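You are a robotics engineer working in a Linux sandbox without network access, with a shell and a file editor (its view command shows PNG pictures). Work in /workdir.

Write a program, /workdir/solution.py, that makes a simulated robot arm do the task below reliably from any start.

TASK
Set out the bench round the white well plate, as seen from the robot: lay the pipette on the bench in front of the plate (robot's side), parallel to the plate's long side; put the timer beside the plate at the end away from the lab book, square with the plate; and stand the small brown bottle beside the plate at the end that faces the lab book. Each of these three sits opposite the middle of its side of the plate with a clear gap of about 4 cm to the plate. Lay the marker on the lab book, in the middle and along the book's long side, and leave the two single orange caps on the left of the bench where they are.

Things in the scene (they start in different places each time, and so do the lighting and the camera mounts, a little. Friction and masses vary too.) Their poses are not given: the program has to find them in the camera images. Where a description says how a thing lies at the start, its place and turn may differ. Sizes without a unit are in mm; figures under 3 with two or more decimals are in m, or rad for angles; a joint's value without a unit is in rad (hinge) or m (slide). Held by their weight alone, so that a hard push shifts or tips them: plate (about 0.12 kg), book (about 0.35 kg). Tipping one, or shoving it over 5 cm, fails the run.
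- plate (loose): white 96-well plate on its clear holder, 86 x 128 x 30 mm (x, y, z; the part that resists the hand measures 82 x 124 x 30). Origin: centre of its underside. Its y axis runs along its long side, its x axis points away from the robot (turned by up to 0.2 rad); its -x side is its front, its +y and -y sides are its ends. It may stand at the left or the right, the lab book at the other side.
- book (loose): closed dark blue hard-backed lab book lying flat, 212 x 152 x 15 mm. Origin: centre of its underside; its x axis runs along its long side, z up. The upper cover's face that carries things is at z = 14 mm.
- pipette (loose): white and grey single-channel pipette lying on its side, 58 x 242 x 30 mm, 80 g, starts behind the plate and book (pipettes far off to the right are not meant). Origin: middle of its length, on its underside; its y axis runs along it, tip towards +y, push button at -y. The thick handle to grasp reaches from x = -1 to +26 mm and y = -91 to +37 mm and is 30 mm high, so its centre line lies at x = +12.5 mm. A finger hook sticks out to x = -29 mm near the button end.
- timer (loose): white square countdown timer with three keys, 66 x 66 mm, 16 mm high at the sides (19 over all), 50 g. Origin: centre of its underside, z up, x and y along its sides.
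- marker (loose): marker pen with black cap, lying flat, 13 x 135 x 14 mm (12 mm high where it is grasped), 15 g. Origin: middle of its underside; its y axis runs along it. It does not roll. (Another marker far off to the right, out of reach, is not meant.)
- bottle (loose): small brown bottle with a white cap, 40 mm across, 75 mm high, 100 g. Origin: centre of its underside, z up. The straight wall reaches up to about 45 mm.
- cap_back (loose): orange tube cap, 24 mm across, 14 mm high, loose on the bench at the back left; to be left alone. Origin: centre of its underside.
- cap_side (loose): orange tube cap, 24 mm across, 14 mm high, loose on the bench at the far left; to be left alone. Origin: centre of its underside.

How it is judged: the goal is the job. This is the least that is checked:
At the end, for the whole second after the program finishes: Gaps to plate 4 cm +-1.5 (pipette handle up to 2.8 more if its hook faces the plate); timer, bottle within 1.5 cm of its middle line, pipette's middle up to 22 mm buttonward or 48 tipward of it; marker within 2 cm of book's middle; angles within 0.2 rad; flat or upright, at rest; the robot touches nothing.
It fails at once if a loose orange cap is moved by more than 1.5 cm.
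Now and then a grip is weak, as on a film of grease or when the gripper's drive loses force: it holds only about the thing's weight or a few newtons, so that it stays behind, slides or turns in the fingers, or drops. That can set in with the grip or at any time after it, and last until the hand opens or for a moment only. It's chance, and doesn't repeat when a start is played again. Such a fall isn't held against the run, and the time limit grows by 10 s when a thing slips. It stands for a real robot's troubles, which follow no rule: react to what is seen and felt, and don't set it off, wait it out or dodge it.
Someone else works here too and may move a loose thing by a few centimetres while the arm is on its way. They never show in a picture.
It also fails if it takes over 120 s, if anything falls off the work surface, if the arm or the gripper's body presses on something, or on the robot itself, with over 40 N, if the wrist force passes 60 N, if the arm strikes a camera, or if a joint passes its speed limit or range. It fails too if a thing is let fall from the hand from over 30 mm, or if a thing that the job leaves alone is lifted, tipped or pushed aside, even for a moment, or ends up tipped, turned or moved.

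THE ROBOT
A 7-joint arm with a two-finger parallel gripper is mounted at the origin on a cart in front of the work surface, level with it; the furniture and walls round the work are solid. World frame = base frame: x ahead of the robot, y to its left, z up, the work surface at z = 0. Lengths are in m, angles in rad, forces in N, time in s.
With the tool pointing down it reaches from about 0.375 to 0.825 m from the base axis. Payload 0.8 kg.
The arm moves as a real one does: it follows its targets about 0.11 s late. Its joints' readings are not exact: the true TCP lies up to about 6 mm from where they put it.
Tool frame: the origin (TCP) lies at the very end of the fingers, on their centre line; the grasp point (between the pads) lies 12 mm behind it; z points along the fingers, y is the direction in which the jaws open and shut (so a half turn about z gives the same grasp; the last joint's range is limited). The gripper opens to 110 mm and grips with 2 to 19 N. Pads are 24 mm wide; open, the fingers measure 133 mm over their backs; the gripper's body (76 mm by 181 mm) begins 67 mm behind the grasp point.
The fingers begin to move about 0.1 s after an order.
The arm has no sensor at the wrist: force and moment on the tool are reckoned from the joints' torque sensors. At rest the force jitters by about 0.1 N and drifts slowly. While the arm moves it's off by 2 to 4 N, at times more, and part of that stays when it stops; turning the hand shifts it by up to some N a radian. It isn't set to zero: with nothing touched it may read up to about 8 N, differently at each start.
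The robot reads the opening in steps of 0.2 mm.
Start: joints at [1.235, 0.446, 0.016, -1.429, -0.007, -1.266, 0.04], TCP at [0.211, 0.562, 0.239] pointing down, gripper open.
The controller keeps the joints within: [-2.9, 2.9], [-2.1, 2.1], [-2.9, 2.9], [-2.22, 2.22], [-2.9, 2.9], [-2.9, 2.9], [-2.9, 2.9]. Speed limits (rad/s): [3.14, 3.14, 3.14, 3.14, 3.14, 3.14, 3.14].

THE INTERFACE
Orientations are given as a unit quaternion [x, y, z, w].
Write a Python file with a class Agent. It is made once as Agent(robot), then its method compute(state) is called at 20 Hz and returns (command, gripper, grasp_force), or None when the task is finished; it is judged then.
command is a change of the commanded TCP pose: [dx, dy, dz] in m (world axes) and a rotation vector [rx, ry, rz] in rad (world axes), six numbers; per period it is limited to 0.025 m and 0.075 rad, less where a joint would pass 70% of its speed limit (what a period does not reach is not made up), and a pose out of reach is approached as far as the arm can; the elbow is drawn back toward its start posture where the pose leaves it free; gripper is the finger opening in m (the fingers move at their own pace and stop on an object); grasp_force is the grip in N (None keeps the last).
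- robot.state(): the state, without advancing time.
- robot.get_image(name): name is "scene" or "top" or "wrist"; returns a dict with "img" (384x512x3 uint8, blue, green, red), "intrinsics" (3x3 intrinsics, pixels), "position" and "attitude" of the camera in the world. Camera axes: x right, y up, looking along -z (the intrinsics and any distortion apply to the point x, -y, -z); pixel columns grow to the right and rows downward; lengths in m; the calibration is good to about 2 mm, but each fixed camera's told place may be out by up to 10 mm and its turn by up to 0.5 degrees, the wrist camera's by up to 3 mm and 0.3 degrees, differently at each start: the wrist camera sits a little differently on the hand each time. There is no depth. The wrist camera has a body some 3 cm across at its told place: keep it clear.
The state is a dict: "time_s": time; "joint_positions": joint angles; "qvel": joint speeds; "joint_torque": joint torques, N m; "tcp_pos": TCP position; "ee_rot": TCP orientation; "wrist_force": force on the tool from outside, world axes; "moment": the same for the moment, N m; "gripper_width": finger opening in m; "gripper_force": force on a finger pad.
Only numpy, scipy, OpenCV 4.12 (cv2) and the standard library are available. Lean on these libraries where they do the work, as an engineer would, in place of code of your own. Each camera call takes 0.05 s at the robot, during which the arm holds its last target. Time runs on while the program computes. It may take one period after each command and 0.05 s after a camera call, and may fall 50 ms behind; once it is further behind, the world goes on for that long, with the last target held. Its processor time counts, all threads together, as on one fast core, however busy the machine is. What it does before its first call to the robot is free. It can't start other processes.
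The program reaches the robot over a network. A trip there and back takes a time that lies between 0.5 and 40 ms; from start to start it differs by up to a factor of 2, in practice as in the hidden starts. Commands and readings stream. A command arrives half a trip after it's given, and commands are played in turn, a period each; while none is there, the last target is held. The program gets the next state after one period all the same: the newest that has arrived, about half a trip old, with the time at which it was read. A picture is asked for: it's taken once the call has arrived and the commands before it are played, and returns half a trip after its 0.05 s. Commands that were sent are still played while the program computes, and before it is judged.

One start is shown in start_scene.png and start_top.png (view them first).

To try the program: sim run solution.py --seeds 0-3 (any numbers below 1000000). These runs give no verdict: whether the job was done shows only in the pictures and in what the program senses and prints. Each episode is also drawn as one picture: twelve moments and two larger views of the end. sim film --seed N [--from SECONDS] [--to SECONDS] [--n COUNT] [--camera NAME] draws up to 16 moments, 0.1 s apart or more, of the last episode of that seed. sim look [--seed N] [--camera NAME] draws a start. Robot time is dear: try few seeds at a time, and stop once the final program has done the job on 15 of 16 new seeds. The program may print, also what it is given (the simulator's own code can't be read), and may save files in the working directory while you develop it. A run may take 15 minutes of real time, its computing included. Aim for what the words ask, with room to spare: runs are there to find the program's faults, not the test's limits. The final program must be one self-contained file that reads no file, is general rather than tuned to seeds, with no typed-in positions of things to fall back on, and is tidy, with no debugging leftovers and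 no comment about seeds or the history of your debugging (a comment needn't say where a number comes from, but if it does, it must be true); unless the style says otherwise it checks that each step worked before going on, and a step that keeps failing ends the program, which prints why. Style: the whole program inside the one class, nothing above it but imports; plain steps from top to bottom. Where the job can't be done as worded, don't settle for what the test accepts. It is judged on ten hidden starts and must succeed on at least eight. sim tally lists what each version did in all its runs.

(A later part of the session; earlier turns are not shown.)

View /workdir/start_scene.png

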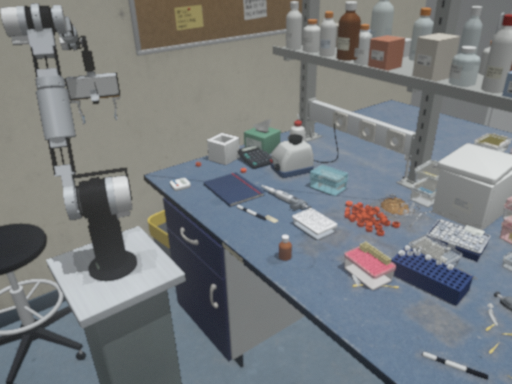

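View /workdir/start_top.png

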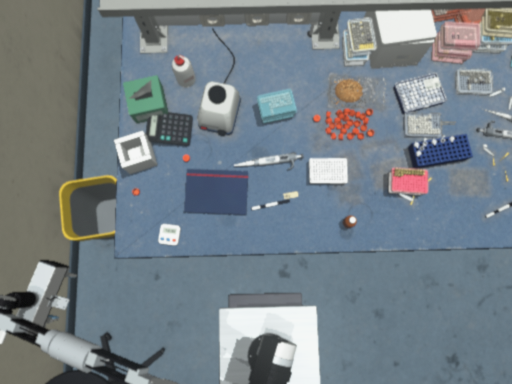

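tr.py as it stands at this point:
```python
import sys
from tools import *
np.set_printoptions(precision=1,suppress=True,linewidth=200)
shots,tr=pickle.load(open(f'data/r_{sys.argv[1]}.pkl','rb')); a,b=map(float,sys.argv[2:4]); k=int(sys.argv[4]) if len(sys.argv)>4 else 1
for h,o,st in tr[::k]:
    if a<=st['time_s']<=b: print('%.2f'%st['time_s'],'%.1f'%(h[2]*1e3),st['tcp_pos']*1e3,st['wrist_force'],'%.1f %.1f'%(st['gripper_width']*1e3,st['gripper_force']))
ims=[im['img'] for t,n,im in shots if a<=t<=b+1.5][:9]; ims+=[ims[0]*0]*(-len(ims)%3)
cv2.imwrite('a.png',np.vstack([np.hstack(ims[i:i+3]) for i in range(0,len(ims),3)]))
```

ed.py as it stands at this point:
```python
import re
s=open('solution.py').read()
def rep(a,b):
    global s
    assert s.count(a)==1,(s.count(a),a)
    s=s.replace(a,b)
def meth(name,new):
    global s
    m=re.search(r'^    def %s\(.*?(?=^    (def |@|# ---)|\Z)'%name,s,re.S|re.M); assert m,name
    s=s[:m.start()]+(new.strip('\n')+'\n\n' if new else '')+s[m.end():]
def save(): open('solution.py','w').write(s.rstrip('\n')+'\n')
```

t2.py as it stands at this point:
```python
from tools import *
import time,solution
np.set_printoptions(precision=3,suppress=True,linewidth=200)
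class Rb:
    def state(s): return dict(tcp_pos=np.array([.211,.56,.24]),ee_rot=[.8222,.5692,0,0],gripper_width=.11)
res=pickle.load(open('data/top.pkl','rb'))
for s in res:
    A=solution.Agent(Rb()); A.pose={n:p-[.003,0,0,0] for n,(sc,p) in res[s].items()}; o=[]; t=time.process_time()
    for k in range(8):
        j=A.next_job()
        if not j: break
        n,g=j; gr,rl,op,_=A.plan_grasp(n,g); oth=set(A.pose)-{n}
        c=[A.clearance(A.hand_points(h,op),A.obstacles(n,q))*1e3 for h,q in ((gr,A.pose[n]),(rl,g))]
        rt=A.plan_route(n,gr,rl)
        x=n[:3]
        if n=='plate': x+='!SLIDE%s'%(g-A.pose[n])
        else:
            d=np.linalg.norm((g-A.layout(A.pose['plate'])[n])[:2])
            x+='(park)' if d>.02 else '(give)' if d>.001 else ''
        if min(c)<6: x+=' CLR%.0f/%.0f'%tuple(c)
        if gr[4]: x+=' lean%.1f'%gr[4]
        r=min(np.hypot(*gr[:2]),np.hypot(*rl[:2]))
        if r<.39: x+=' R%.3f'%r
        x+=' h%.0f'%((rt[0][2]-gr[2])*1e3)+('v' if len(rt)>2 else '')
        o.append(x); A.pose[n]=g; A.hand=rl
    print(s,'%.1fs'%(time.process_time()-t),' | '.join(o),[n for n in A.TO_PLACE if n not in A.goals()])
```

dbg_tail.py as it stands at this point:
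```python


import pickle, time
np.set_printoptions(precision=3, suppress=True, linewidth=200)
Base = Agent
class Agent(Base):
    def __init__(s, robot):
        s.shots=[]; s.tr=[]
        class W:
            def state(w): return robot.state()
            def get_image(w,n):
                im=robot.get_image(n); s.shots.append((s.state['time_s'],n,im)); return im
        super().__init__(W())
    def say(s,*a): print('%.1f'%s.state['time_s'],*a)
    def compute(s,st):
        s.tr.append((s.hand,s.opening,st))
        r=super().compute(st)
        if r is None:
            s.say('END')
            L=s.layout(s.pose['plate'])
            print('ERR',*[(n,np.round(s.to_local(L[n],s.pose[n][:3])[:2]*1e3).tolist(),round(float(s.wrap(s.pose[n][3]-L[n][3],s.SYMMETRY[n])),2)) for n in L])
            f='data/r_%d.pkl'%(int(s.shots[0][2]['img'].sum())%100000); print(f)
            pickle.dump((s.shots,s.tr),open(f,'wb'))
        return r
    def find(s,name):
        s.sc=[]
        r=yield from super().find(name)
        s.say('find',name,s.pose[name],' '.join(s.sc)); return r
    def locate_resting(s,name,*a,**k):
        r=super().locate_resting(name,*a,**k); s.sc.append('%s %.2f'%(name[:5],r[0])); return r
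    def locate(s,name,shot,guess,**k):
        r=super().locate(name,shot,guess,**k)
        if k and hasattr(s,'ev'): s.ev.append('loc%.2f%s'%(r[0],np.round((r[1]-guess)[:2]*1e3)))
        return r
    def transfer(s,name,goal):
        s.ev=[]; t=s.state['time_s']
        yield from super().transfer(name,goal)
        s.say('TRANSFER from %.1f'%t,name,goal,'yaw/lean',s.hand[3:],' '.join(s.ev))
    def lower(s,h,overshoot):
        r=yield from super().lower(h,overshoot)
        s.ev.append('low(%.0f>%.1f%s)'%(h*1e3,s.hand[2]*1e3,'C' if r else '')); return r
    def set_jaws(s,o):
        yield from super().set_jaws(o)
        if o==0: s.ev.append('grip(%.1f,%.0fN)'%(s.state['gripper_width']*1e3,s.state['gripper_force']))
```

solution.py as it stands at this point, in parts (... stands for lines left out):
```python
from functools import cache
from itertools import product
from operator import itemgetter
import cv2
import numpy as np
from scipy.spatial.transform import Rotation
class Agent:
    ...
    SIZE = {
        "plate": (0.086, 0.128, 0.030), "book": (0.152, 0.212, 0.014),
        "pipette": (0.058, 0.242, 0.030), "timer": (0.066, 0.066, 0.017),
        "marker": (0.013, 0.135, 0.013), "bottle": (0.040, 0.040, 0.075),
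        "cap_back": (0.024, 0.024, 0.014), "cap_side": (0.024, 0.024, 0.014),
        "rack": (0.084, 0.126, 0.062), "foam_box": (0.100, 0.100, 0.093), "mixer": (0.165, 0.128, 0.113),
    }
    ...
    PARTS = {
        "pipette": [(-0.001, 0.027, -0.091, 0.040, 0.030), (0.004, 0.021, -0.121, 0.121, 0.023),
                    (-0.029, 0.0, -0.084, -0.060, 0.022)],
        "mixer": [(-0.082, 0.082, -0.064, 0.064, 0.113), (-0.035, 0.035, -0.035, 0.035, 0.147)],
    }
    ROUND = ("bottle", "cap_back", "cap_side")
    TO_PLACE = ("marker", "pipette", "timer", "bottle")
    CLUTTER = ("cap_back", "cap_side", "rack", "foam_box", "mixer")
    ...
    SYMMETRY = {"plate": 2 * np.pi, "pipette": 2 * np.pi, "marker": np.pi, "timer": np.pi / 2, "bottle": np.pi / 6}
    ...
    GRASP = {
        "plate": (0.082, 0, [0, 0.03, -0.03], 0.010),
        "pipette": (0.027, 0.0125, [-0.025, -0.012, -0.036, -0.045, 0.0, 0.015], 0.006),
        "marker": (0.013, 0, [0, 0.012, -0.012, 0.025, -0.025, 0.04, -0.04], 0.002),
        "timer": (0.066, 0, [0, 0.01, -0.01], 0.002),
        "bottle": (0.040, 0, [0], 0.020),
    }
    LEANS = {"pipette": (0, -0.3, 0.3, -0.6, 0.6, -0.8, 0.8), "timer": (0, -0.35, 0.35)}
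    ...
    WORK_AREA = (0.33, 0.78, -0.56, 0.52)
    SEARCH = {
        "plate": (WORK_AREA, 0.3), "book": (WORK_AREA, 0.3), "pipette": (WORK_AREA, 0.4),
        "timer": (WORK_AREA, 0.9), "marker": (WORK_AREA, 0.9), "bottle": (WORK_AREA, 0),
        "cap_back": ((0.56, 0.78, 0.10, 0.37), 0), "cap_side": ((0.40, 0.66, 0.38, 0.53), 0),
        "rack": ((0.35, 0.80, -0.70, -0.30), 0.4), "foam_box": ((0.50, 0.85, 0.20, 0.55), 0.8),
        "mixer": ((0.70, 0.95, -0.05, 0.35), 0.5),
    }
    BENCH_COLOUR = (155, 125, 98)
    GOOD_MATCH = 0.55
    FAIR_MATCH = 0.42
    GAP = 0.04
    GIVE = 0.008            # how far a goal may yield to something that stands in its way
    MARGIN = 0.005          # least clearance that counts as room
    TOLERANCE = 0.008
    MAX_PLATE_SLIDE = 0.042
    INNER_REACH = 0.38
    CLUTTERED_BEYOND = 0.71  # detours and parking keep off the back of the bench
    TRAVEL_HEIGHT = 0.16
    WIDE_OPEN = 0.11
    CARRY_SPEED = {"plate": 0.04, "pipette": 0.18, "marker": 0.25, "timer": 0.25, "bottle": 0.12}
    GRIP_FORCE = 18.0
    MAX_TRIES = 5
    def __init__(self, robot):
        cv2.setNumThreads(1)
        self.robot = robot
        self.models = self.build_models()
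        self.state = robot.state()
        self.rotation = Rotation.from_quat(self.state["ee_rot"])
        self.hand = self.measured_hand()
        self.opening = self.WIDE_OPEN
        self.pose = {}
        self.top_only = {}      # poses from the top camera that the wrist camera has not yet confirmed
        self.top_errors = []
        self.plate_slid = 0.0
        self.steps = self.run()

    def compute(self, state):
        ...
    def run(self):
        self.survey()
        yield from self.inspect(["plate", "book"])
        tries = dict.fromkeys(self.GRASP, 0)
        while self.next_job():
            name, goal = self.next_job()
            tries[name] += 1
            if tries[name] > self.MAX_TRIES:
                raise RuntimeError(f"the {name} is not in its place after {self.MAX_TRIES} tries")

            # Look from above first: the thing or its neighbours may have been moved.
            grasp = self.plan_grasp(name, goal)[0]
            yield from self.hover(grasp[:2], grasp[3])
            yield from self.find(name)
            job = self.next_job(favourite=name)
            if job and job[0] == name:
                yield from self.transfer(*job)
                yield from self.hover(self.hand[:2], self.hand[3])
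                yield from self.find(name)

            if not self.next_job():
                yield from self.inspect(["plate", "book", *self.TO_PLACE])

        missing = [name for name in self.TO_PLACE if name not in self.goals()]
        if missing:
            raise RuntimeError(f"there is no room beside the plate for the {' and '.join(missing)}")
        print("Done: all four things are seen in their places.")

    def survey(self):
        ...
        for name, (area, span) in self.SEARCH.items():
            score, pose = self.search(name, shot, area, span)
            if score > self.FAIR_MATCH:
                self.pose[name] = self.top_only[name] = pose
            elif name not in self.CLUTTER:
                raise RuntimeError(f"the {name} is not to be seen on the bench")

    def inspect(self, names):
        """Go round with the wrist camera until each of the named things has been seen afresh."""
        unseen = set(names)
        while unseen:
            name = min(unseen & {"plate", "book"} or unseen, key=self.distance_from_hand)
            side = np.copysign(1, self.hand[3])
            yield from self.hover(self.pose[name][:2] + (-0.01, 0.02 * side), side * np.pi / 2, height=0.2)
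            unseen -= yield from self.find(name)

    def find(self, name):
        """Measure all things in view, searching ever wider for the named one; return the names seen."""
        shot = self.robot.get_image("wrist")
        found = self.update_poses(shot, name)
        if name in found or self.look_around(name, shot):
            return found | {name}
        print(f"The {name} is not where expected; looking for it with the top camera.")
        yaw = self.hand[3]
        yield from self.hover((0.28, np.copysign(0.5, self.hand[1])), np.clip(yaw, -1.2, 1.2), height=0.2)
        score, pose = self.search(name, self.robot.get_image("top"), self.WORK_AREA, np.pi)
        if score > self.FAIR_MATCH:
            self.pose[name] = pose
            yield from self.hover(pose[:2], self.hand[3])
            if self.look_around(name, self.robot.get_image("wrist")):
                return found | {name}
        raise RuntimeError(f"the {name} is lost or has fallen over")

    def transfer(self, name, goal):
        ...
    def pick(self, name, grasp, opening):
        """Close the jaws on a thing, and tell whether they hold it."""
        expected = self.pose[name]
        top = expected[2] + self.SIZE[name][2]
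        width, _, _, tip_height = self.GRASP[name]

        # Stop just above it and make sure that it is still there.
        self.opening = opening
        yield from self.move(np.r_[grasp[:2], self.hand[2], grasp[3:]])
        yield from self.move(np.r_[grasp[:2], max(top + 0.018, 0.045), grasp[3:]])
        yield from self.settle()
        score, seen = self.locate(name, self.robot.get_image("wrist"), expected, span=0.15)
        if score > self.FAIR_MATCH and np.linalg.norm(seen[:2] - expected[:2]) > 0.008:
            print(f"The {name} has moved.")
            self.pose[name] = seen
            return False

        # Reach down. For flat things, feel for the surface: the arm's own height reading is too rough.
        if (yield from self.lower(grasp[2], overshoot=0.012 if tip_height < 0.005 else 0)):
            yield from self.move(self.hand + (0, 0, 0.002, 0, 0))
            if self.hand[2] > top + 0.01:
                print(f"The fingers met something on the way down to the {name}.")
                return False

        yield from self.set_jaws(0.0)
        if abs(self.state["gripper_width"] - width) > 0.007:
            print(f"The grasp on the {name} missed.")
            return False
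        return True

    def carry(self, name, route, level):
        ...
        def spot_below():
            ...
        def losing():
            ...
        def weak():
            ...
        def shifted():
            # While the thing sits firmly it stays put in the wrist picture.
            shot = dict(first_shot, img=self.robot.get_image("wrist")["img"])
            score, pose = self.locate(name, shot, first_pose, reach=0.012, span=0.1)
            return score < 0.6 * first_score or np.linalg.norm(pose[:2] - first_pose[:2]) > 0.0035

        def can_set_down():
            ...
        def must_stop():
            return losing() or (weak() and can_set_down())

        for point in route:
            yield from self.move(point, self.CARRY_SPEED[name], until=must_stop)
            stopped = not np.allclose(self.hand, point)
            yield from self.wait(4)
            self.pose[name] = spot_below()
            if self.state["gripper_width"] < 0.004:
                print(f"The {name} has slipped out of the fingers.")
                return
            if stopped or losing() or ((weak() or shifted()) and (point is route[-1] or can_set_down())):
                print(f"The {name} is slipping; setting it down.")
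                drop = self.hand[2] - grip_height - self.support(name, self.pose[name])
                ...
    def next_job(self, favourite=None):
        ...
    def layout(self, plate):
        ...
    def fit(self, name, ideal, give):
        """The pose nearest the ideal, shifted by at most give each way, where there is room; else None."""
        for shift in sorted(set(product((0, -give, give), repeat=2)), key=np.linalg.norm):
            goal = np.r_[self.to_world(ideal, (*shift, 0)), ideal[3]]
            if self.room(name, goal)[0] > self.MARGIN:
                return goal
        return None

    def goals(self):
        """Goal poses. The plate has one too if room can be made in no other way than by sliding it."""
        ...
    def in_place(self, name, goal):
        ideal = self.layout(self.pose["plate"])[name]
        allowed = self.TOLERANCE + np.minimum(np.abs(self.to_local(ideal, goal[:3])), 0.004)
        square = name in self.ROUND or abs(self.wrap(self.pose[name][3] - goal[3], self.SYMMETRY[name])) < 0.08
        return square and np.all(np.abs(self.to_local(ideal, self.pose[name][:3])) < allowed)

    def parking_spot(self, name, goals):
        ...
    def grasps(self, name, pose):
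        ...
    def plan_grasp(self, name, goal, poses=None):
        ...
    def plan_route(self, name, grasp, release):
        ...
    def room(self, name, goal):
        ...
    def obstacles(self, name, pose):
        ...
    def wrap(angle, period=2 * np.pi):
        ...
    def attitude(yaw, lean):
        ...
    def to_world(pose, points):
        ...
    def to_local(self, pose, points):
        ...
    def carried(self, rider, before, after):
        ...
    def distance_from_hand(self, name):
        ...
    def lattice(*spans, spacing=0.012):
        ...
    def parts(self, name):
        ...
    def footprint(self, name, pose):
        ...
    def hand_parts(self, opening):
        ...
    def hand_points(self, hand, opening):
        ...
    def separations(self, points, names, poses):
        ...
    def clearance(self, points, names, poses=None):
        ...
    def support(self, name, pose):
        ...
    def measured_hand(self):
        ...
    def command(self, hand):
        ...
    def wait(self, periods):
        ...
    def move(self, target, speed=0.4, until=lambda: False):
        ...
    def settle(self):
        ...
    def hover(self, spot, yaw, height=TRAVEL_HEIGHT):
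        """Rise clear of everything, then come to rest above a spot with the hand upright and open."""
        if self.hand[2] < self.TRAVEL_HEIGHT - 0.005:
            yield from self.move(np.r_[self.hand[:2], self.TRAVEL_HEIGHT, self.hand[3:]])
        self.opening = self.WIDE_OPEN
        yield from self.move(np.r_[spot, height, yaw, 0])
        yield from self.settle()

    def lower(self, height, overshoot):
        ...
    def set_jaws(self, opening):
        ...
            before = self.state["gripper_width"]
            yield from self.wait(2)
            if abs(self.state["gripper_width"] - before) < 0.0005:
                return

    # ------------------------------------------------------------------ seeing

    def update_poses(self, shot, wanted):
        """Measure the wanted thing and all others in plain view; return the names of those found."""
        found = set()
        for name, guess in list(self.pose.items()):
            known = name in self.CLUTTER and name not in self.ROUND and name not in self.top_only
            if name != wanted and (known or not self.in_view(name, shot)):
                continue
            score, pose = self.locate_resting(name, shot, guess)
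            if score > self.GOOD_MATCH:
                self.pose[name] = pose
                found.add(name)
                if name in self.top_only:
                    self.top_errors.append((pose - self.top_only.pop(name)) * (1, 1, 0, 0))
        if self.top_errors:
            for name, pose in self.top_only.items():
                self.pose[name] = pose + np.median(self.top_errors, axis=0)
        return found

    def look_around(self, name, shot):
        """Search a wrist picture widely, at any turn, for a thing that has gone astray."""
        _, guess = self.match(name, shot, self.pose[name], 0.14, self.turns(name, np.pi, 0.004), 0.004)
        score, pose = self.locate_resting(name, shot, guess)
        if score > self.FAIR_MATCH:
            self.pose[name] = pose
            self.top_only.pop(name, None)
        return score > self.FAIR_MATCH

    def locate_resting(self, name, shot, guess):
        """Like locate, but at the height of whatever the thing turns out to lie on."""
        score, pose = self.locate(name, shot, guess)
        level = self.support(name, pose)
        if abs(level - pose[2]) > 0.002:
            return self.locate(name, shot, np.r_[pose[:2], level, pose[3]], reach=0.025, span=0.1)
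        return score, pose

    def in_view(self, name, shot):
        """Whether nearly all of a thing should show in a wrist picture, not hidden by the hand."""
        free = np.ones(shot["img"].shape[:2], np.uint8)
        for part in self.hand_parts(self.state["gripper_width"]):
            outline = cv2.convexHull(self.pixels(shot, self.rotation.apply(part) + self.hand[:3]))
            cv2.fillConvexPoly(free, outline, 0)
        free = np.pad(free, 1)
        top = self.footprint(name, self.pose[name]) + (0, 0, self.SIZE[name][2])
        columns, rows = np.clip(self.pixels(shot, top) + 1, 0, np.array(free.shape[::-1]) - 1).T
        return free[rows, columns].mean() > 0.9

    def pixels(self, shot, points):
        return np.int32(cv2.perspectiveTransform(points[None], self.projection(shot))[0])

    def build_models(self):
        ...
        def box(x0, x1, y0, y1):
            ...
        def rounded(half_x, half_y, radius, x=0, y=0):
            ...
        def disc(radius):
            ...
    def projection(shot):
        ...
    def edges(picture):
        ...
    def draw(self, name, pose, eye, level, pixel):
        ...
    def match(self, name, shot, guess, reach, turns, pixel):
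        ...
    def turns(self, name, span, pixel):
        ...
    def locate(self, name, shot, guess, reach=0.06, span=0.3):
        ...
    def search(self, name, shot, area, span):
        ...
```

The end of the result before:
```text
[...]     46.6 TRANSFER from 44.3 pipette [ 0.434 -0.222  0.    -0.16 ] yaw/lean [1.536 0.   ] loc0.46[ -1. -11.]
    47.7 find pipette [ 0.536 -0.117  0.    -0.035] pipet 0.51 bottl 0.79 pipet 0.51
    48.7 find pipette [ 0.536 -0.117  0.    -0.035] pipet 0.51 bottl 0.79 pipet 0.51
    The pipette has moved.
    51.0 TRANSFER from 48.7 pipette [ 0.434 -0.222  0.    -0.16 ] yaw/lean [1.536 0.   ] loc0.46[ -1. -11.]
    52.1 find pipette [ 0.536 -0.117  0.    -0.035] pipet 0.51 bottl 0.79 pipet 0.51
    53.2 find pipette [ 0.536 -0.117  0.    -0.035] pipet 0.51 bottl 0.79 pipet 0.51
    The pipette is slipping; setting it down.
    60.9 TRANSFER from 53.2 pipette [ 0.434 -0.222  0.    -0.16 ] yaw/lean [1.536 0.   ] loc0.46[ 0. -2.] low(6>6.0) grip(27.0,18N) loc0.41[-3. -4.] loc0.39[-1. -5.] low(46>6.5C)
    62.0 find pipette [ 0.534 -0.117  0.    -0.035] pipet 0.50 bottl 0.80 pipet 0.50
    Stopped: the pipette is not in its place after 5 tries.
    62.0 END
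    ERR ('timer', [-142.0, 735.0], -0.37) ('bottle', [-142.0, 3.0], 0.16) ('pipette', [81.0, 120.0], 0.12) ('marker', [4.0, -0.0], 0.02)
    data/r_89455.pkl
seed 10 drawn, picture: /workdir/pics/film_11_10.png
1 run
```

```bash
cd /workdir; python3 tr.py 89455 27 41 1000
```

View /workdir/a.png

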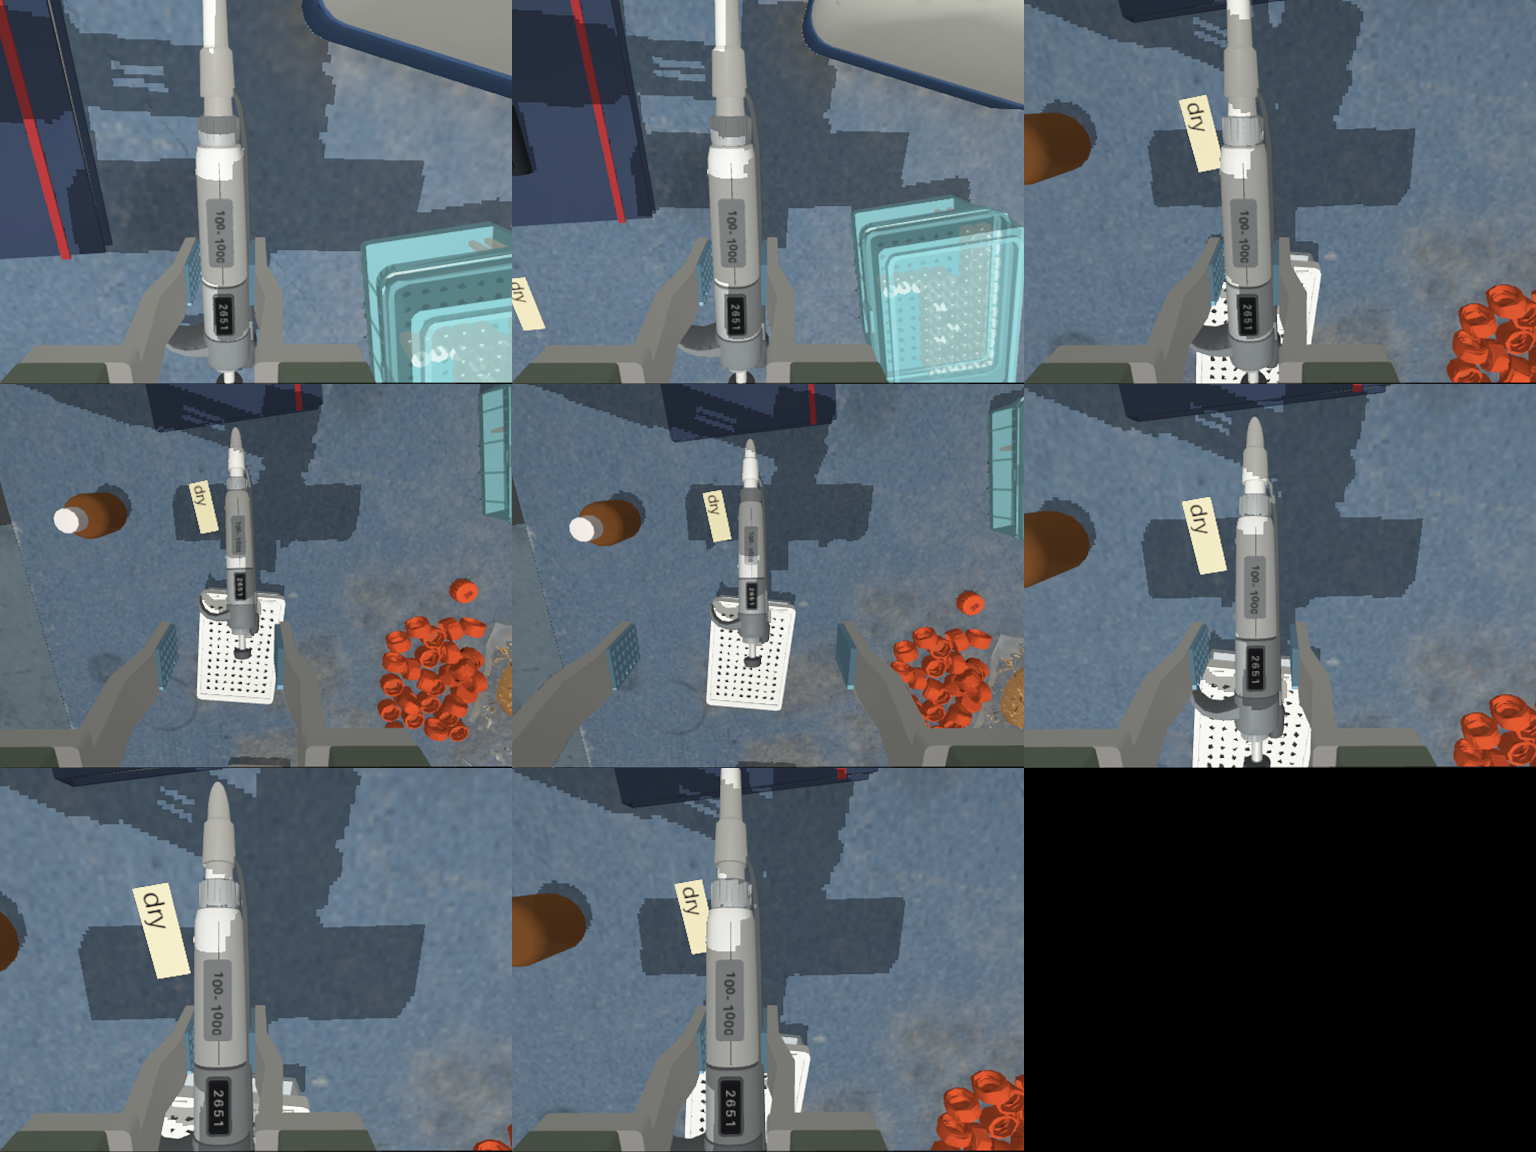

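```bash
cd /workdir; python3 - <<'E'
from ed import *
rep('''        if score > self.FAIR_MATCH and np.linalg.norm(seen[:2] - expected[:2]) > 0.008:
''','''        along_pads, across_pads, _ = np.abs(self.to_local(grasp, seen[:3]) - self.to_local(grasp, expected[:3]))
        if score > self.FAIR_MATCH and (across_pads > 0.007 or along_pads > (0.007 if name in self.ROUND else 0.016)):
''')
rep('''            # While the thing sits firmly it stays put in the wrist picture.
''','''            # While the thing sits firmly it stays put in the wrist picture. Lying things may settle a little.
''')
rep('''            return score < 0.6 * first_score or np.linalg.norm(pose[:2] - first_pose[:2]) > 0.0035
''','''            allowed = 0.0035 if name == "bottle" else 0.01
            return score < 0.5 * first_score or np.linalg.norm(pose[:2] - first_pose[:2]) > allowed
''')
save()
E
sed -n '/^Dbg=Agent/,$p' edge.py > edge_tail.py; cat solution.py dbg_tail.py > dbg.py; cat dbg.py edge_tail.py > edge.py
sim run edge.py --seeds 10; sim run dbg.py --seeds 24,18,52 | grep -v " find "
```

```text
seed 10: ran (71.54 s, 5.42 s of it while the program computed)
  peaks (forces smoothed over 0.04 s; joint_speed as a share of its limit): {'wrist_N': 22.13, 'joint_speed': 0.35}
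  printed:
    4.0 find book [0.548 0.089 0.    0.075] book 0.84 cap_b 0.86
    6.1 find plate [ 0.542 -0.239  0.    -0.16 ] plate 0.79 bottl 0.81
    7.8 find marker [ 0.391 -0.371  0.    -0.45 ] marke 0.84
    EDGE marker
    17.3 TRANSFER from 7.8 marker [0.458 0.082 0.014 0.975] yaw/lean [2.546 0.   ] loc0.82[0. 0.] low(2>-3.6C) grip(11.7,18N) loc0.63[-2.  1.] loc0.64[0. 0.] loc0.62[0. 0.] loc0.61[ 0. -1.] low(12>10.7C)
    18.9 find marker [0.459 0.08  0.    0.975] marke 0.79 cap_b 0.81
    19.8 find marker [0.458 0.08  0.    0.975] marke 0.79 cap_b 0.82
    27.0 TRANSFER from 19.8 marker [0.548 0.089 0.014 0.075] yaw/lean [1.646 0.   ] loc0.73[0. 0.] low(2>-3.1C) grip(11.7,18N) loc0.47[-2. -4.] loc0.50[0. 0.] loc0.49[0. 0.] low(13>10.2C)
    28.5 find marker [0.54  0.089 0.014 0.075] marke 0.84 cap_b 0.85
    30.3 find pipette [0.687 0.015 0.    0.02 ] pipet 0.72 marke 0.80
    EDGE pipette
    37.5 TRANSFER from 30.3 pipette [ 0.54  -0.128  0.03  -0.06 ] yaw/lean [1.511 0.   ] loc0.62[0. 2.] low(6>6.0) grip(26.9,18N) loc0.48[-2. -3.] loc0.47[0. 0.] loc0.35[0. 0.] low(36>37.1C)
    38.5 find pipette [ 0.538 -0.117  0.    -0.035] pipet 0.50 bottl 0.79 pipet 0.50
    40.0 find pipette [ 0.538 -0.117  0.    -0.035] pipet 0.51 bottl 0.79 pipet 0.51
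    48.3 TRANSFER from 40.0 pipette [ 0.434 -0.222  0.    -0.16 ] yaw/lean [1.411 0.   ] loc0.47[ -1. -12.] low(6>6.0) grip(27.0,18N) loc0.42[-3. -5.] loc0.40[-1. -4.] loc0.46[-1. -3.] low(6>-2.0)
    49.3 find pipette [ 0.432 -0.222  0.    -0.148] plate 0.71 pipet 0.73
    51.8 find timer [ 0.497  0.375  0.    -0.575] timer 0.88 cap_b 0.87 cap_s 0.95
    EDGE timer
    61.7 TRANSFER from 51.8 timer [ 0.488 -0.233  0.03   0.163] yaw/lean [1.734 0.   ] loc0.80[1. 1.] low(2>-4.4C) grip(66.0,18N) loc0.67[1. 1.] loc0.67[0. 0.] loc0.67[0. 0.] loc0.57[0. 0.] low(28>26.1C)
    62.8 find timer [ 0.486 -0.24   0.     0.163] plate 0.50 pipet 0.68 timer 0.49 timer 0.49
    The timer is not where expected; looking for it with the top camera.
    Stopped: the timer is lost or has fallen over.
    70.0 END
    ERR ('timer', [-47.0, 136.0], 0.3) ('bottle', [-138.0, 4.0], 0.14) ('pipette', [-11.0, 2.0], -0.01) ('marker', [-4.0, 0.0], 0.0)
    data/r_89455.pkl
seed 10 drawn, picture: /workdir/pics/film_12_10.png
1 run
seed 24: ran (76.13 s, 2.89 s of it while the program computed)
  peaks (forces smoothed over 0.04 s; joint_speed as a share of its limit): {'wrist_N': 26.51, 'joint_speed': 0.62}; upsets: ['pipette was moved 35 mm at 3.7 s']
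  printed:
    18.0 TRANSFER from 7.3 timer [ 0.506  0.351  0.    -0.023] yaw/lean [1.547 0.   ] loc0.80[1. 1.] low(2>-4.0C) grip(65.9,18N) loc0.71[0. 3.] loc0.72[0. 0.] loc0.69[0. 0.] low(-2>-4.1C)
    28.1 TRANSFER from 20.7 marker [ 0.462 -0.266  0.014 -0.102] yaw/lean [1.469 0.   ] loc0.76[1. 0.] low(2>-2.9C) grip(11.7,18N) loc0.57[-3.  0.] loc0.57[1. 0.] loc0.56[0. 0.] low(13>11.1C)
    41.2 TRANSFER from 31.6 bottle [0.52 0.02 0.   0.  ] yaw/lean [0. 0.] loc0.81[0. 0.] low(20>20.0) grip(39.3,18N) loc0.64[1. 2.] loc0.66[0. 0.] loc0.68[0. 0.] loc0.66[0. 0.] low(20>20.5C)
    54.6 TRANSFER from 44.6 pipette [ 0.394  0.217  0.    -0.023] yaw/lean [-1.594  0.6  ] loc0.57[-2. -4.] low(13>12.8) grip(26.9,18N) loc0.49[ 1. -7.] loc0.42[ 1. -2.] loc0.42[ 1. -2.] loc0.43[ 1. -2.] low(13>14.8C)
    66.3 TRANSFER from 59.6 bottle [ 0.5    0.09   0.    -0.023] yaw/lean [0. 0.] loc0.79[ 0. -1.] low(20>20.0) grip(39.3,18N) loc0.65[1. 2.] loc0.64[0. 0.] loc0.68[0. 0.] low(20>20.6C)
    Done: all four things are seen in their places.
    74.6 END
    ERR ('timer', [-1.0, -0.0], 0.0) ('bottle', [-6.0, 5.0], 0.02) ('pipette', [-2.0, 8.0], 0.01) ('marker', [-2.0, -0.0], 0.0)
    data/r_18209.pkl
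seed 18: ran (91.34 s, 3.38 s of it while the program computed)
  peaks (forces smoothed over 0.04 s; joint_speed as a share of its limit): {'wrist_N': 21.33, 'joint_speed': 0.64}; upsets: ['pipette was moved 35 mm at 8.1 s']
  printed:
    14.6 TRANSFER from 7.0 marker [ 0.508 -0.217  0.014  0.013] yaw/lean [1.583 0.   ] loc0.81[ 0. -1.] low(2>-3.2C) grip(11.7,18N) loc0.65[-1. -1.] loc0.67[0. 0.] loc0.65[0. 0.] low(13>10.0C)
    26.6 TRANSFER from 17.9 timer [ 0.58   0.372  0.    -0.183] yaw/lean [-0.183 -0.35 ] loc0.91[-1. -1.] low(6>0.4C) grip(65.9,18N) loc0.86[-1. -2.] loc0.85[0. 0.] loc0.84[0. 0.] loc0.83[0. 0.] low(2>0.2C)
    36.8 TRANSFER from 31.4 plate [ 0.547  0.256  0.    -0.183] yaw/lean [1.387 0.   ] loc0.80[ 0. -1.] low(10>10.0) grip(82.5,18N) loc0.70[ 0. -1.] loc0.70[0. 0.] low(10>10.7C)
    47.1 TRANSFER from 40.4 timer [ 0.574  0.393  0.    -0.183] yaw/lean [-0.183 -0.35 ] loc0.89[-1.  0.] low(6>-0.3C) grip(65.9,18N) loc0.82[-2. -1.] loc0.80[0. 0.] loc0.81[0. 0.] low(2>-0.0C)
    60.6 TRANSFER from 51.2 pipette [ 0.441  0.278  0.    -0.183] yaw/lean [-1.754  0.   ] loc0.67[-1.  1.] low(6>6.0) grip(26.9,18N) loc0.52[-1.  1.] loc0.48[0. 0.] loc0.47[0. 0.] low(6>7.6C)
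    The bottle is slipping; setting it down.
    69.0 TRANSFER from 64.6 bottle [ 0.525  0.136  0.    -0.183] yaw/lean [0. 0.] loc0.73[0. 0.] low(20>20.0) grip(39.3,18N) loc0.65[0. 0.] low(21>17.0)
    82.0 TRANSFER from 70.5 bottle [ 0.525  0.136  0.    -0.183] yaw/lean [0. 0.] loc0.72[ 0. -0.] low(20>20.0) grip(39.3,18N) loc0.65[0. 0.] loc0.65[0. 0.] loc0.70[1. 0.] loc0.66[ 1. -1.] low(20>20.7C)
    Done: all four things are seen in their places.
    89.8 END
    ERR ('timer', [-1.0, 4.0], 0.0) ('bottle', [-1.0, 3.0], 0.18) ('pipette', [-3.0, 0.0], 0.0) ('marker', [2.0, -3.0], 0.0)
    data/r_36323.pkl
seed 52: ran (77.53 s, 2.98 s of it while the program computed)
  peaks (forces smoothed over 0.04 s; joint_speed as a share of its limit): {'wrist_N': 27.7, 'joint_speed': 0.43}
  printed:
    The marker is slipping; setting it down.
    13.2 TRANSFER from 6.9 marker [ 0.548 -0.186  0.014 -0.123] yaw/lean [1.549 0.   ] loc0.79[0. 0.] low(2>-2.9C) grip(11.7,18N) loc0.59[-1. -1.] low(26>-2.9C)
    21.8 TRANSFER from 14.6 marker [ 0.548 -0.186  0.014 -0.123] yaw/lean [1.447 0.   ] loc0.78[1. 0.] low(2>-2.9C) grip(11.7,18N) loc0.59[0. 0.] loc0.60[0. 0.] loc0.61[0. 0.] low(13>9.9C)
    34.0 TRANSFER from 24.1 timer [ 0.576  0.33   0.    -0.2  ] yaw/lean [1.371 0.   ] loc0.82[1. 2.] low(2>-3.8C) grip(66.0,18N) loc0.72[1. 3.] loc0.72[0. 0.] loc0.67[ 0. -1.] low(-2>-4.3C)
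    The pipette is slipping; setting it down.
    45.9 TRANSFER from 36.6 pipette [ 0.442  0.218  0.    -0.2  ] yaw/lean [1.481 0.   ] loc0.61[ 0. -2.] low(6>6.0) grip(27.0,18N) loc0.46[ 0. -2.] loc0.45[0. 0.] low(46>8.7C)
    55.6 TRANSFER from 47.5 pipette [ 0.442  0.218  0.    -0.2  ] yaw/lean [1.371 0.   ] loc0.61[ 0. -2.] low(6>6.0) grip(27.0,18N) loc0.46[ 0. -2.] loc0.47[0. 0.] loc0.45[0. 0.] low(6>8.2C)
    68.7 TRANSFER from 59.1 bottle [ 0.52   0.079  0.    -0.223] yaw/lean [0. 0.] loc0.73[0. 0.] low(20>20.0) grip(39.3,18N) loc0.62[2. 0.] loc0.61[0. 0.] loc0.59[0. 0.] low(20>20.5C)
    Done: all four things are seen in their places.
    76.0 END
    ERR ('timer', [1.0, -2.0], 0.0) ('bottle', [-5.0, 5.0], 0.2) ('pipette', [1.0, 2.0], 0.0) ('marker', [1.0, -1.0], 0.0)
    data/r_32551.pkl
seed 18 drawn, picture: /workdir/pics/film_15_18.png
seed 24 drawn, picture: /workdir/pics/film_15_24.png
seed 52 drawn, picture: /workdir/pics/film_15_52.png
3 run
```

```bash
cd /workdir; python3 tr.py 89455 61.5 70 1000
```

View /workdir/a.png

View /workdir/pics/film_15_24.png

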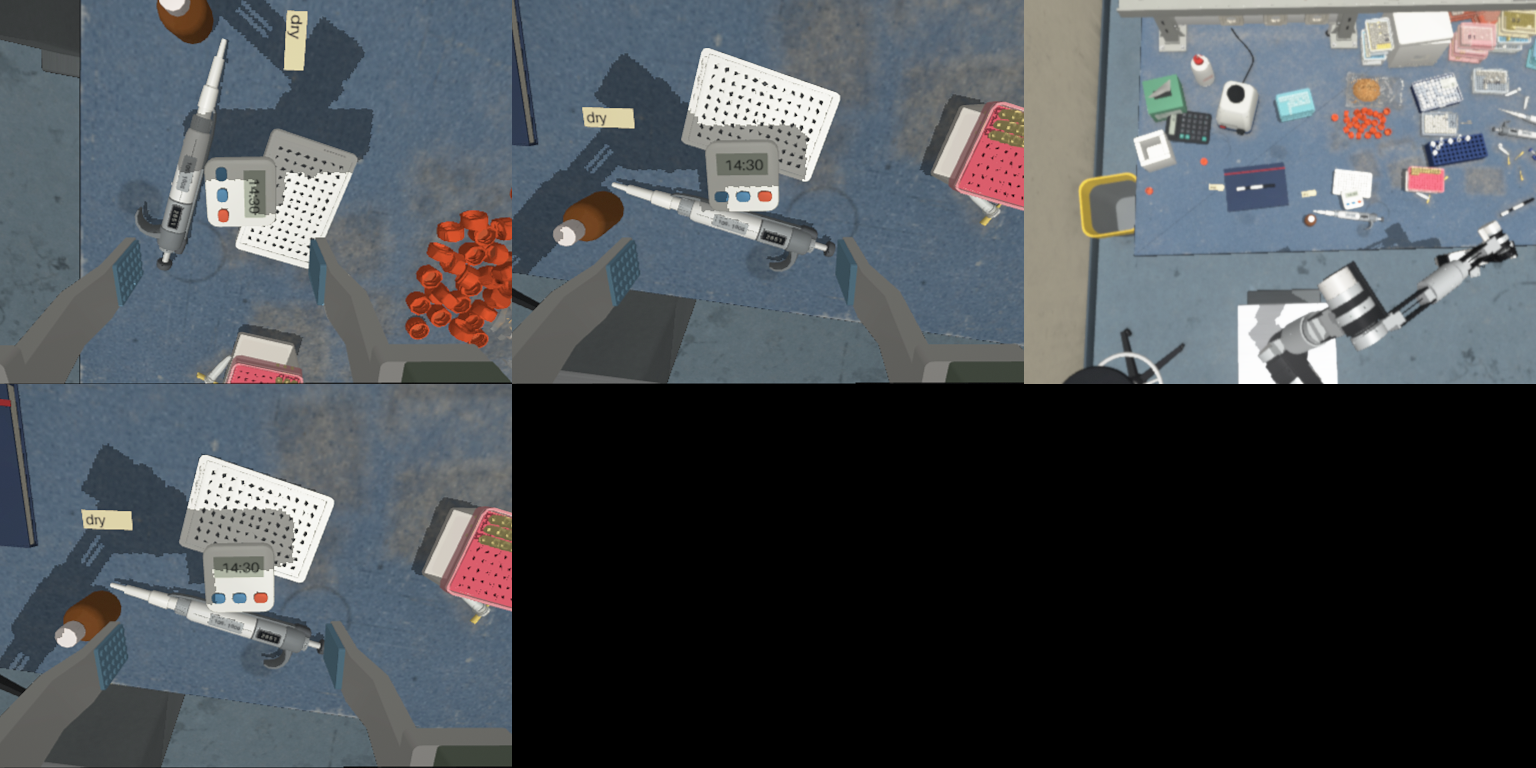

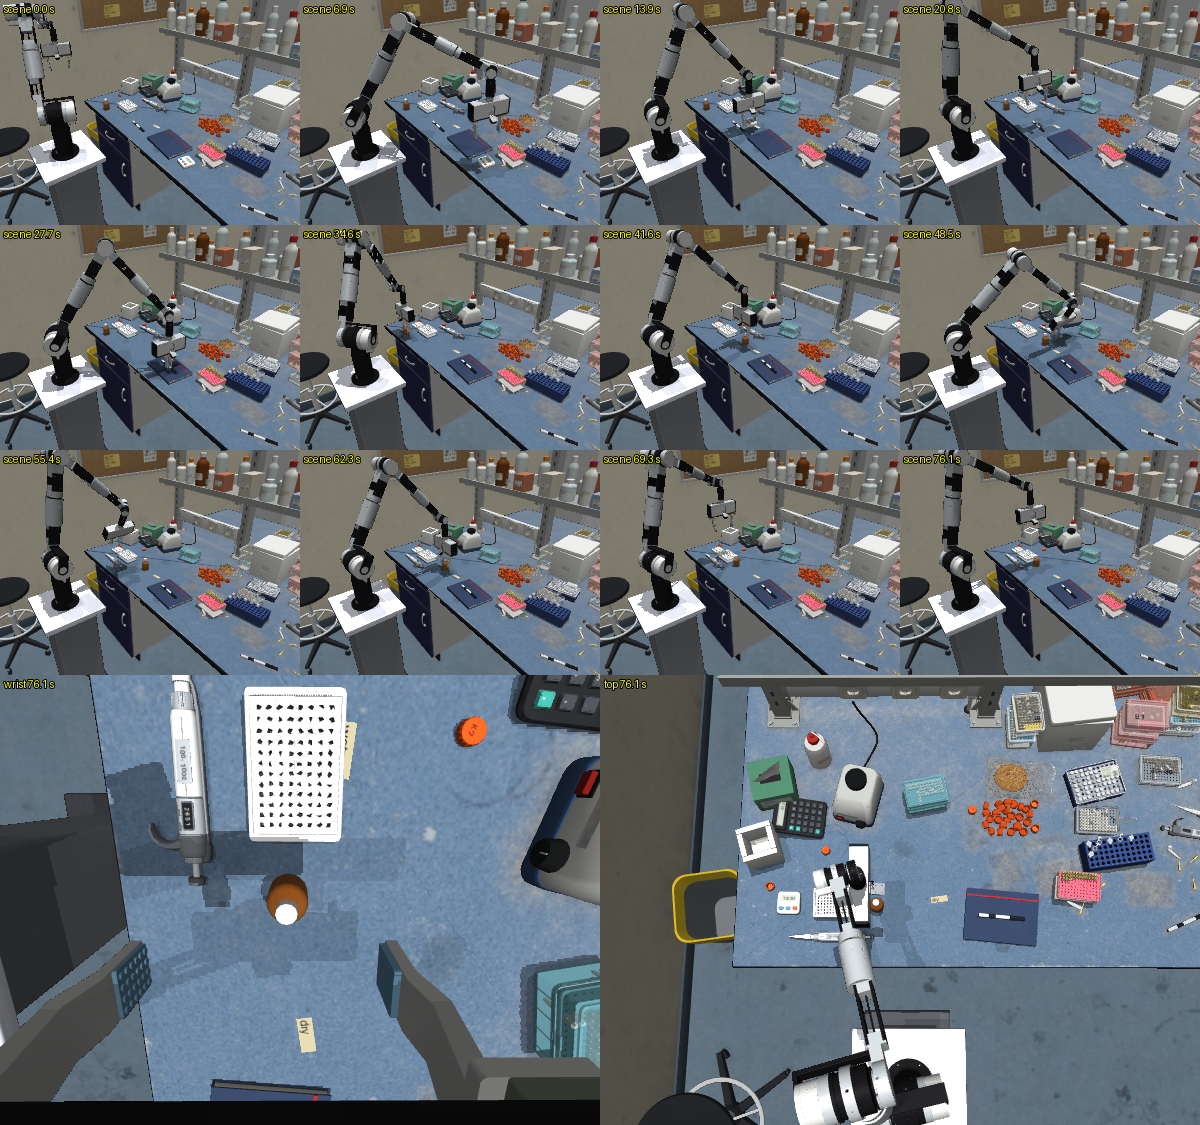

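```bash
cd /workdir; python3 - <<'E'
from ed import *
import ed
ed.s=ed.s.replace('self.robot.get_image("wrist")','self.wrist_shot()')
meth('locate_resting','''
    def locate_resting(self, name, shot, guess):
        """Like locate, but at the height of whatever the thing turns out to lie on or lean against."""
        score, pose = self.locate(name, shot, guess)
        if name not in self.TO_PLACE:
            return score, pose

        def at_level(level):
            return self.locate(name, shot, np.r_[pose[:2], level, pose[3]], reach=0.025, span=0.1)

        level = self.support(pose[None, :3])
        results = [(score, pose) if abs(level - pose[2]) < 0.002 else at_level(level)]
        edge = self.support(self.footprint(name, pose))
        if results[0][0] < self.GOOD_MATCH and edge > level:
            results += [at_level(edge / 2), at_level(edge)]
        return max(results, key=itemgetter(0))
''')
meth('support','''
    def support(self, points):
        """Height of the highest of plate, book and bench under any of the points."""
        return max([self.SIZE[name][2] for name in ("plate", "book")
                    if self.clearance(points * (1, 1, 0), [name]) < 0], default=0.0)
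''')
rep("self.support(name, self.pose[name])","self.support(self.footprint(name, self.pose[name]))")
rep('''                drop = self.hand[2] - grip_height - self.support(self.footprint(name, self.pose[name]))
                yield from self.lower(self.hand[2] - max(drop - 0.04, 0), overshoot=min(drop, 0.04) + 0.003)
''','''                # It may hang lower than it was grasped, so go slowly from well above.
                touch = grip_height + self.support(self.footprint(name, self.pose[name])) + 0.025
                yield from self.lower(touch, overshoot=touch - grip_height + 0.003)
''')
rep('''    def update_poses(self, shot, wanted):''','''    def wrist_shot(self):
        """A wrist picture, with the camera's told place corrected."""
        shot = self.robot.get_image("wrist")
        return dict(shot, position=self.to_world(np.r_[shot["position"], self.hand[3]], -self.camera_error))

    def update_poses(self, shot, wanted=None):''')
rep("        self.plate_slid = 0.0\n","        self.camera_error = np.zeros(3)\n        self.plate_slid = 0.0\n")
rep('''        yield from self.inspect(["plate", "book"])
        tries''','''
        # See how much room there is at the timer's end of the plate, then measure plate and book.
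        yield from self.hover(self.layout(self.pose["plate"])["timer"][:2] + (0.03, 0), 0, height=0.2)
        self.update_poses(self.wrist_shot())
        yield from self.calibrate()
        yield from self.inspect(["book"])

        tries''')
rep('''    def inspect(self, names):''','''    def calibrate(self):
        """Measure the plate with the hand at two turns: its seeming shift gives the wrist camera's offset."""
        spot, sights = self.pose["plate"][:2], []
        for yaw in (0, np.pi / 2):
            yield from self.hover(spot, yaw)
            yield from self.find("plate")
            sights.append(self.pose["plate"][:2])
        quarter_turn = np.array([[0, -1], [1, 0]])
        error = np.linalg.solve(np.eye(2) - quarter_turn, sights[0] - sights[1])
        if np.linalg.norm(error) < 0.009:  # any more, and the plate was moved in between
            self.camera_error[:2] = error
            self.pose["plate"][:2] -= quarter_turn @ error

    def inspect(self, names):''')
rep('''                return goal
        return None
''','''                return goal
        if np.all(np.abs(self.to_local(ideal, self.pose[name][:3])) < self.TOLERANCE + self.GIVE / 2):
            return np.r_[self.pose[name][:3], ideal[3]]  # it stands there already, so there is room
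        return None
''')
rep("goal[:3])), 0.004)","goal[:3])), self.GIVE / 2)")
rep('''        yield from self.move(np.r_[spot, height, yaw, 0])''','''        spot = np.multiply(spot, max(1, self.INNER_REACH / np.linalg.norm(spot)))
        yield from self.move(np.r_[spot, height, yaw, 0])''')
save()
E
sed -i "s/s.say('END')/s.say('END cam',s.camera_error*1e3)/" dbg_tail.py
python3 - <<'E'
import os; os.chdir('/workdir')
exec(open('t2.py').read().split('for s in res')[0])
shots,tr=pickle.load(open('data/r_89455.pkl','rb'))
A=solution.Agent(Rb()); A.pose={n:p for n,(sc,p) in res[10].items()}; A.pose['plate']=np.array([.542,-.239,0,-.16])
for t,n,im in shots:
    if t>61.5 and n=='wrist': print(A.locate_resting('timer',im,np.array([.486,-.24,0,.16])))
    if 38<t<40.5: print(A.locate_resting('pipette',im,np.array([.538,-.117,0,0])))
E
cat solution.py dbg_tail.py > dbg.py; sim run dbg.py --seeds 100-103 | grep -v " find "
```

```text
(np.float32(0.49728334), array([ 0.538, -0.117,  0.   , -0.043]))
(np.float32(0.51198757), array([ 0.538, -0.117,  0.   , -0.043]))
(np.float32(0.66362524), array([ 0.49 , -0.233,  0.03 ,  0.16 ]))
(np.float32(0.6163497), array([ 0.486, -0.231,  0.015,  0.205]))
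(np.float32(0.63486326), array([ 0.486, -0.231,  0.015,  0.205]))
seed 100: stopped at 4.91 s: the program stopped with an error, or used up its computing time (4.91 s, 1.41 s of it while the program computed)
  peaks (forces smoothed over 0.04 s; joint_speed as a share of its limit): {'wrist_N': 1.1, 'joint_speed': 0.27}
  printed:
    Traceback (most recent call last):
      File "/workdir/dbg.py", line 819, in compute
        r=super().compute(st)
      File "/workdir/dbg.py", line 88, in compute
        return next(self.steps, None)
      File "/workdir/dbg.py", line 100, in run
        self.update_poses(self.wrist_shot())
        ~~~~~~~~~~~~~~~~~^^^^^^^^^^^^^^^^^^^
      File "/workdir/dbg.py", line 621, in update_poses
        score, pose = self.locate_resting(name, shot, guess)
                      ~~~~~~~~~~~~~~~~~~~^^^^^^^^^^^^^^^^^^^
      File "/workdir/dbg.py", line 832, in locate_resting
        r=super().locate_resting(name,*a,**k); s.sc.append('%s %.2f'%(name[:5],r[0])); return r
                                               ^^^^
    AttributeError: 'Agent' object has no attribute 'sc'
seed 101: stopped at 3.76 s: the program stopped with an error, or used up its computing time (3.76 s, 1.5 s of it while the program computed)
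  peaks (forces smoothed over 0.04 s; joint_speed as a share of its limit): {'wrist_N': 0.87, 'joint_speed': 0.16}
  printed:
    Traceback (most recent call last):
      File "/workdir/dbg.py", line 819, in compute
        r=super().compute(st)
      File "/workdir/dbg.py", line 88, in compute
        return next(self.steps, None)
      File "/workdir/dbg.py", line 100, in run
        self.update_poses(self.wrist_shot())
        ~~~~~~~~~~~~~~~~~^^^^^^^^^^^^^^^^^^^
      File "/workdir/dbg.py", line 621, in update_poses
        score, pose = self.locate_resting(name, shot, guess)
                      ~~~~~~~~~~~~~~~~~~~^^^^^^^^^^^^^^^^^^^
      File "/workdir/dbg.py", line 832, in locate_resting
        r=super().locate_resting(name,*a,**k); s.sc.append('%s %.2f'%(name[:5],r[0])); return r
                                               ^^^^
    AttributeError: 'Agent' object has no attribute 'sc'
seed 102: stopped at 5.18 s: the program stopped with an error, or used up its computing time (5.18 s, 1.48 s of it while the program computed)
  peaks (forces smoothed over 0.04 s; joint_speed as a share of its limit): {'wrist_N': 1.11, 'joint_speed': 0.32}
  printed:
    Traceback (most recent call last):
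      File "/workdir/dbg.py", line 819, in compute
        r=super().compute(st)
      File "/workdir/dbg.py", line 88, in compute
        return next(self.steps, None)
      File "/workdir/dbg.py", line 100, in run
        self.update_poses(self.wrist_shot())
        ~~~~~~~~~~~~~~~~~^^^^^^^^^^^^^^^^^^^
      File "/workdir/dbg.py", line 621, in update_poses
        score, pose = self.locate_resting(name, shot, guess)
                      ~~~~~~~~~~~~~~~~~~~^^^^^^^^^^^^^^^^^^^
      File "/workdir/dbg.py", line 832, in locate_resting
        r=super().locate_resting(name,*a,**k); s.sc.append('%s %.2f'%(name[:5],r[0])); return r
                                               ^^^^
    AttributeError: 'Agent' object has no attribute 'sc'
seed 103: stopped at 3.88 s: the program stopped with an error, or used up its computing time (3.88 s, 1.63 s of it while the program computed)
  peaks (forces smoothed over 0.04 s; joint_speed as a share of its limit): {'wrist_N': 1.01, 'joint_speed': 0.17}
  printed:
    Traceback (most recent call last):
      File "/workdir/dbg.py", line 819, in compute
        r=super().compute(st)
      File "/workdir/dbg.py", line 88, in compute
        return next(self.steps, None)
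      File "/workdir/dbg.py", line 100, in run
        self.update_poses(self.wrist_shot())
        ~~~~~~~~~~~~~~~~~^^^^^^^^^^^^^^^^^^^
      File "/workdir/dbg.py", line 621, in update_poses
        score, pose = self.locate_resting(name, shot, guess)
                      ~~~~~~~~~~~~~~~~~~~^^^^^^^^^^^^^^^^^^^
      File "/workdir/dbg.py", line 832, in locate_resting
        r=super().locate_resting(name,*a,**k); s.sc.append('%s %.2f'%(name[:5],r[0])); return r
                                               ^^^^
    AttributeError: 'Agent' object has no attribute 'sc'
seed 100 drawn, picture: /workdir/pics/film_19_100.png
seed 101 drawn, picture: /workdir/pics/film_19_101.png
seed 102 drawn, picture: /workdir/pics/film_19_102.png
seed 103 drawn, picture: /workdir/pics/film_19_103.png
4 run
```

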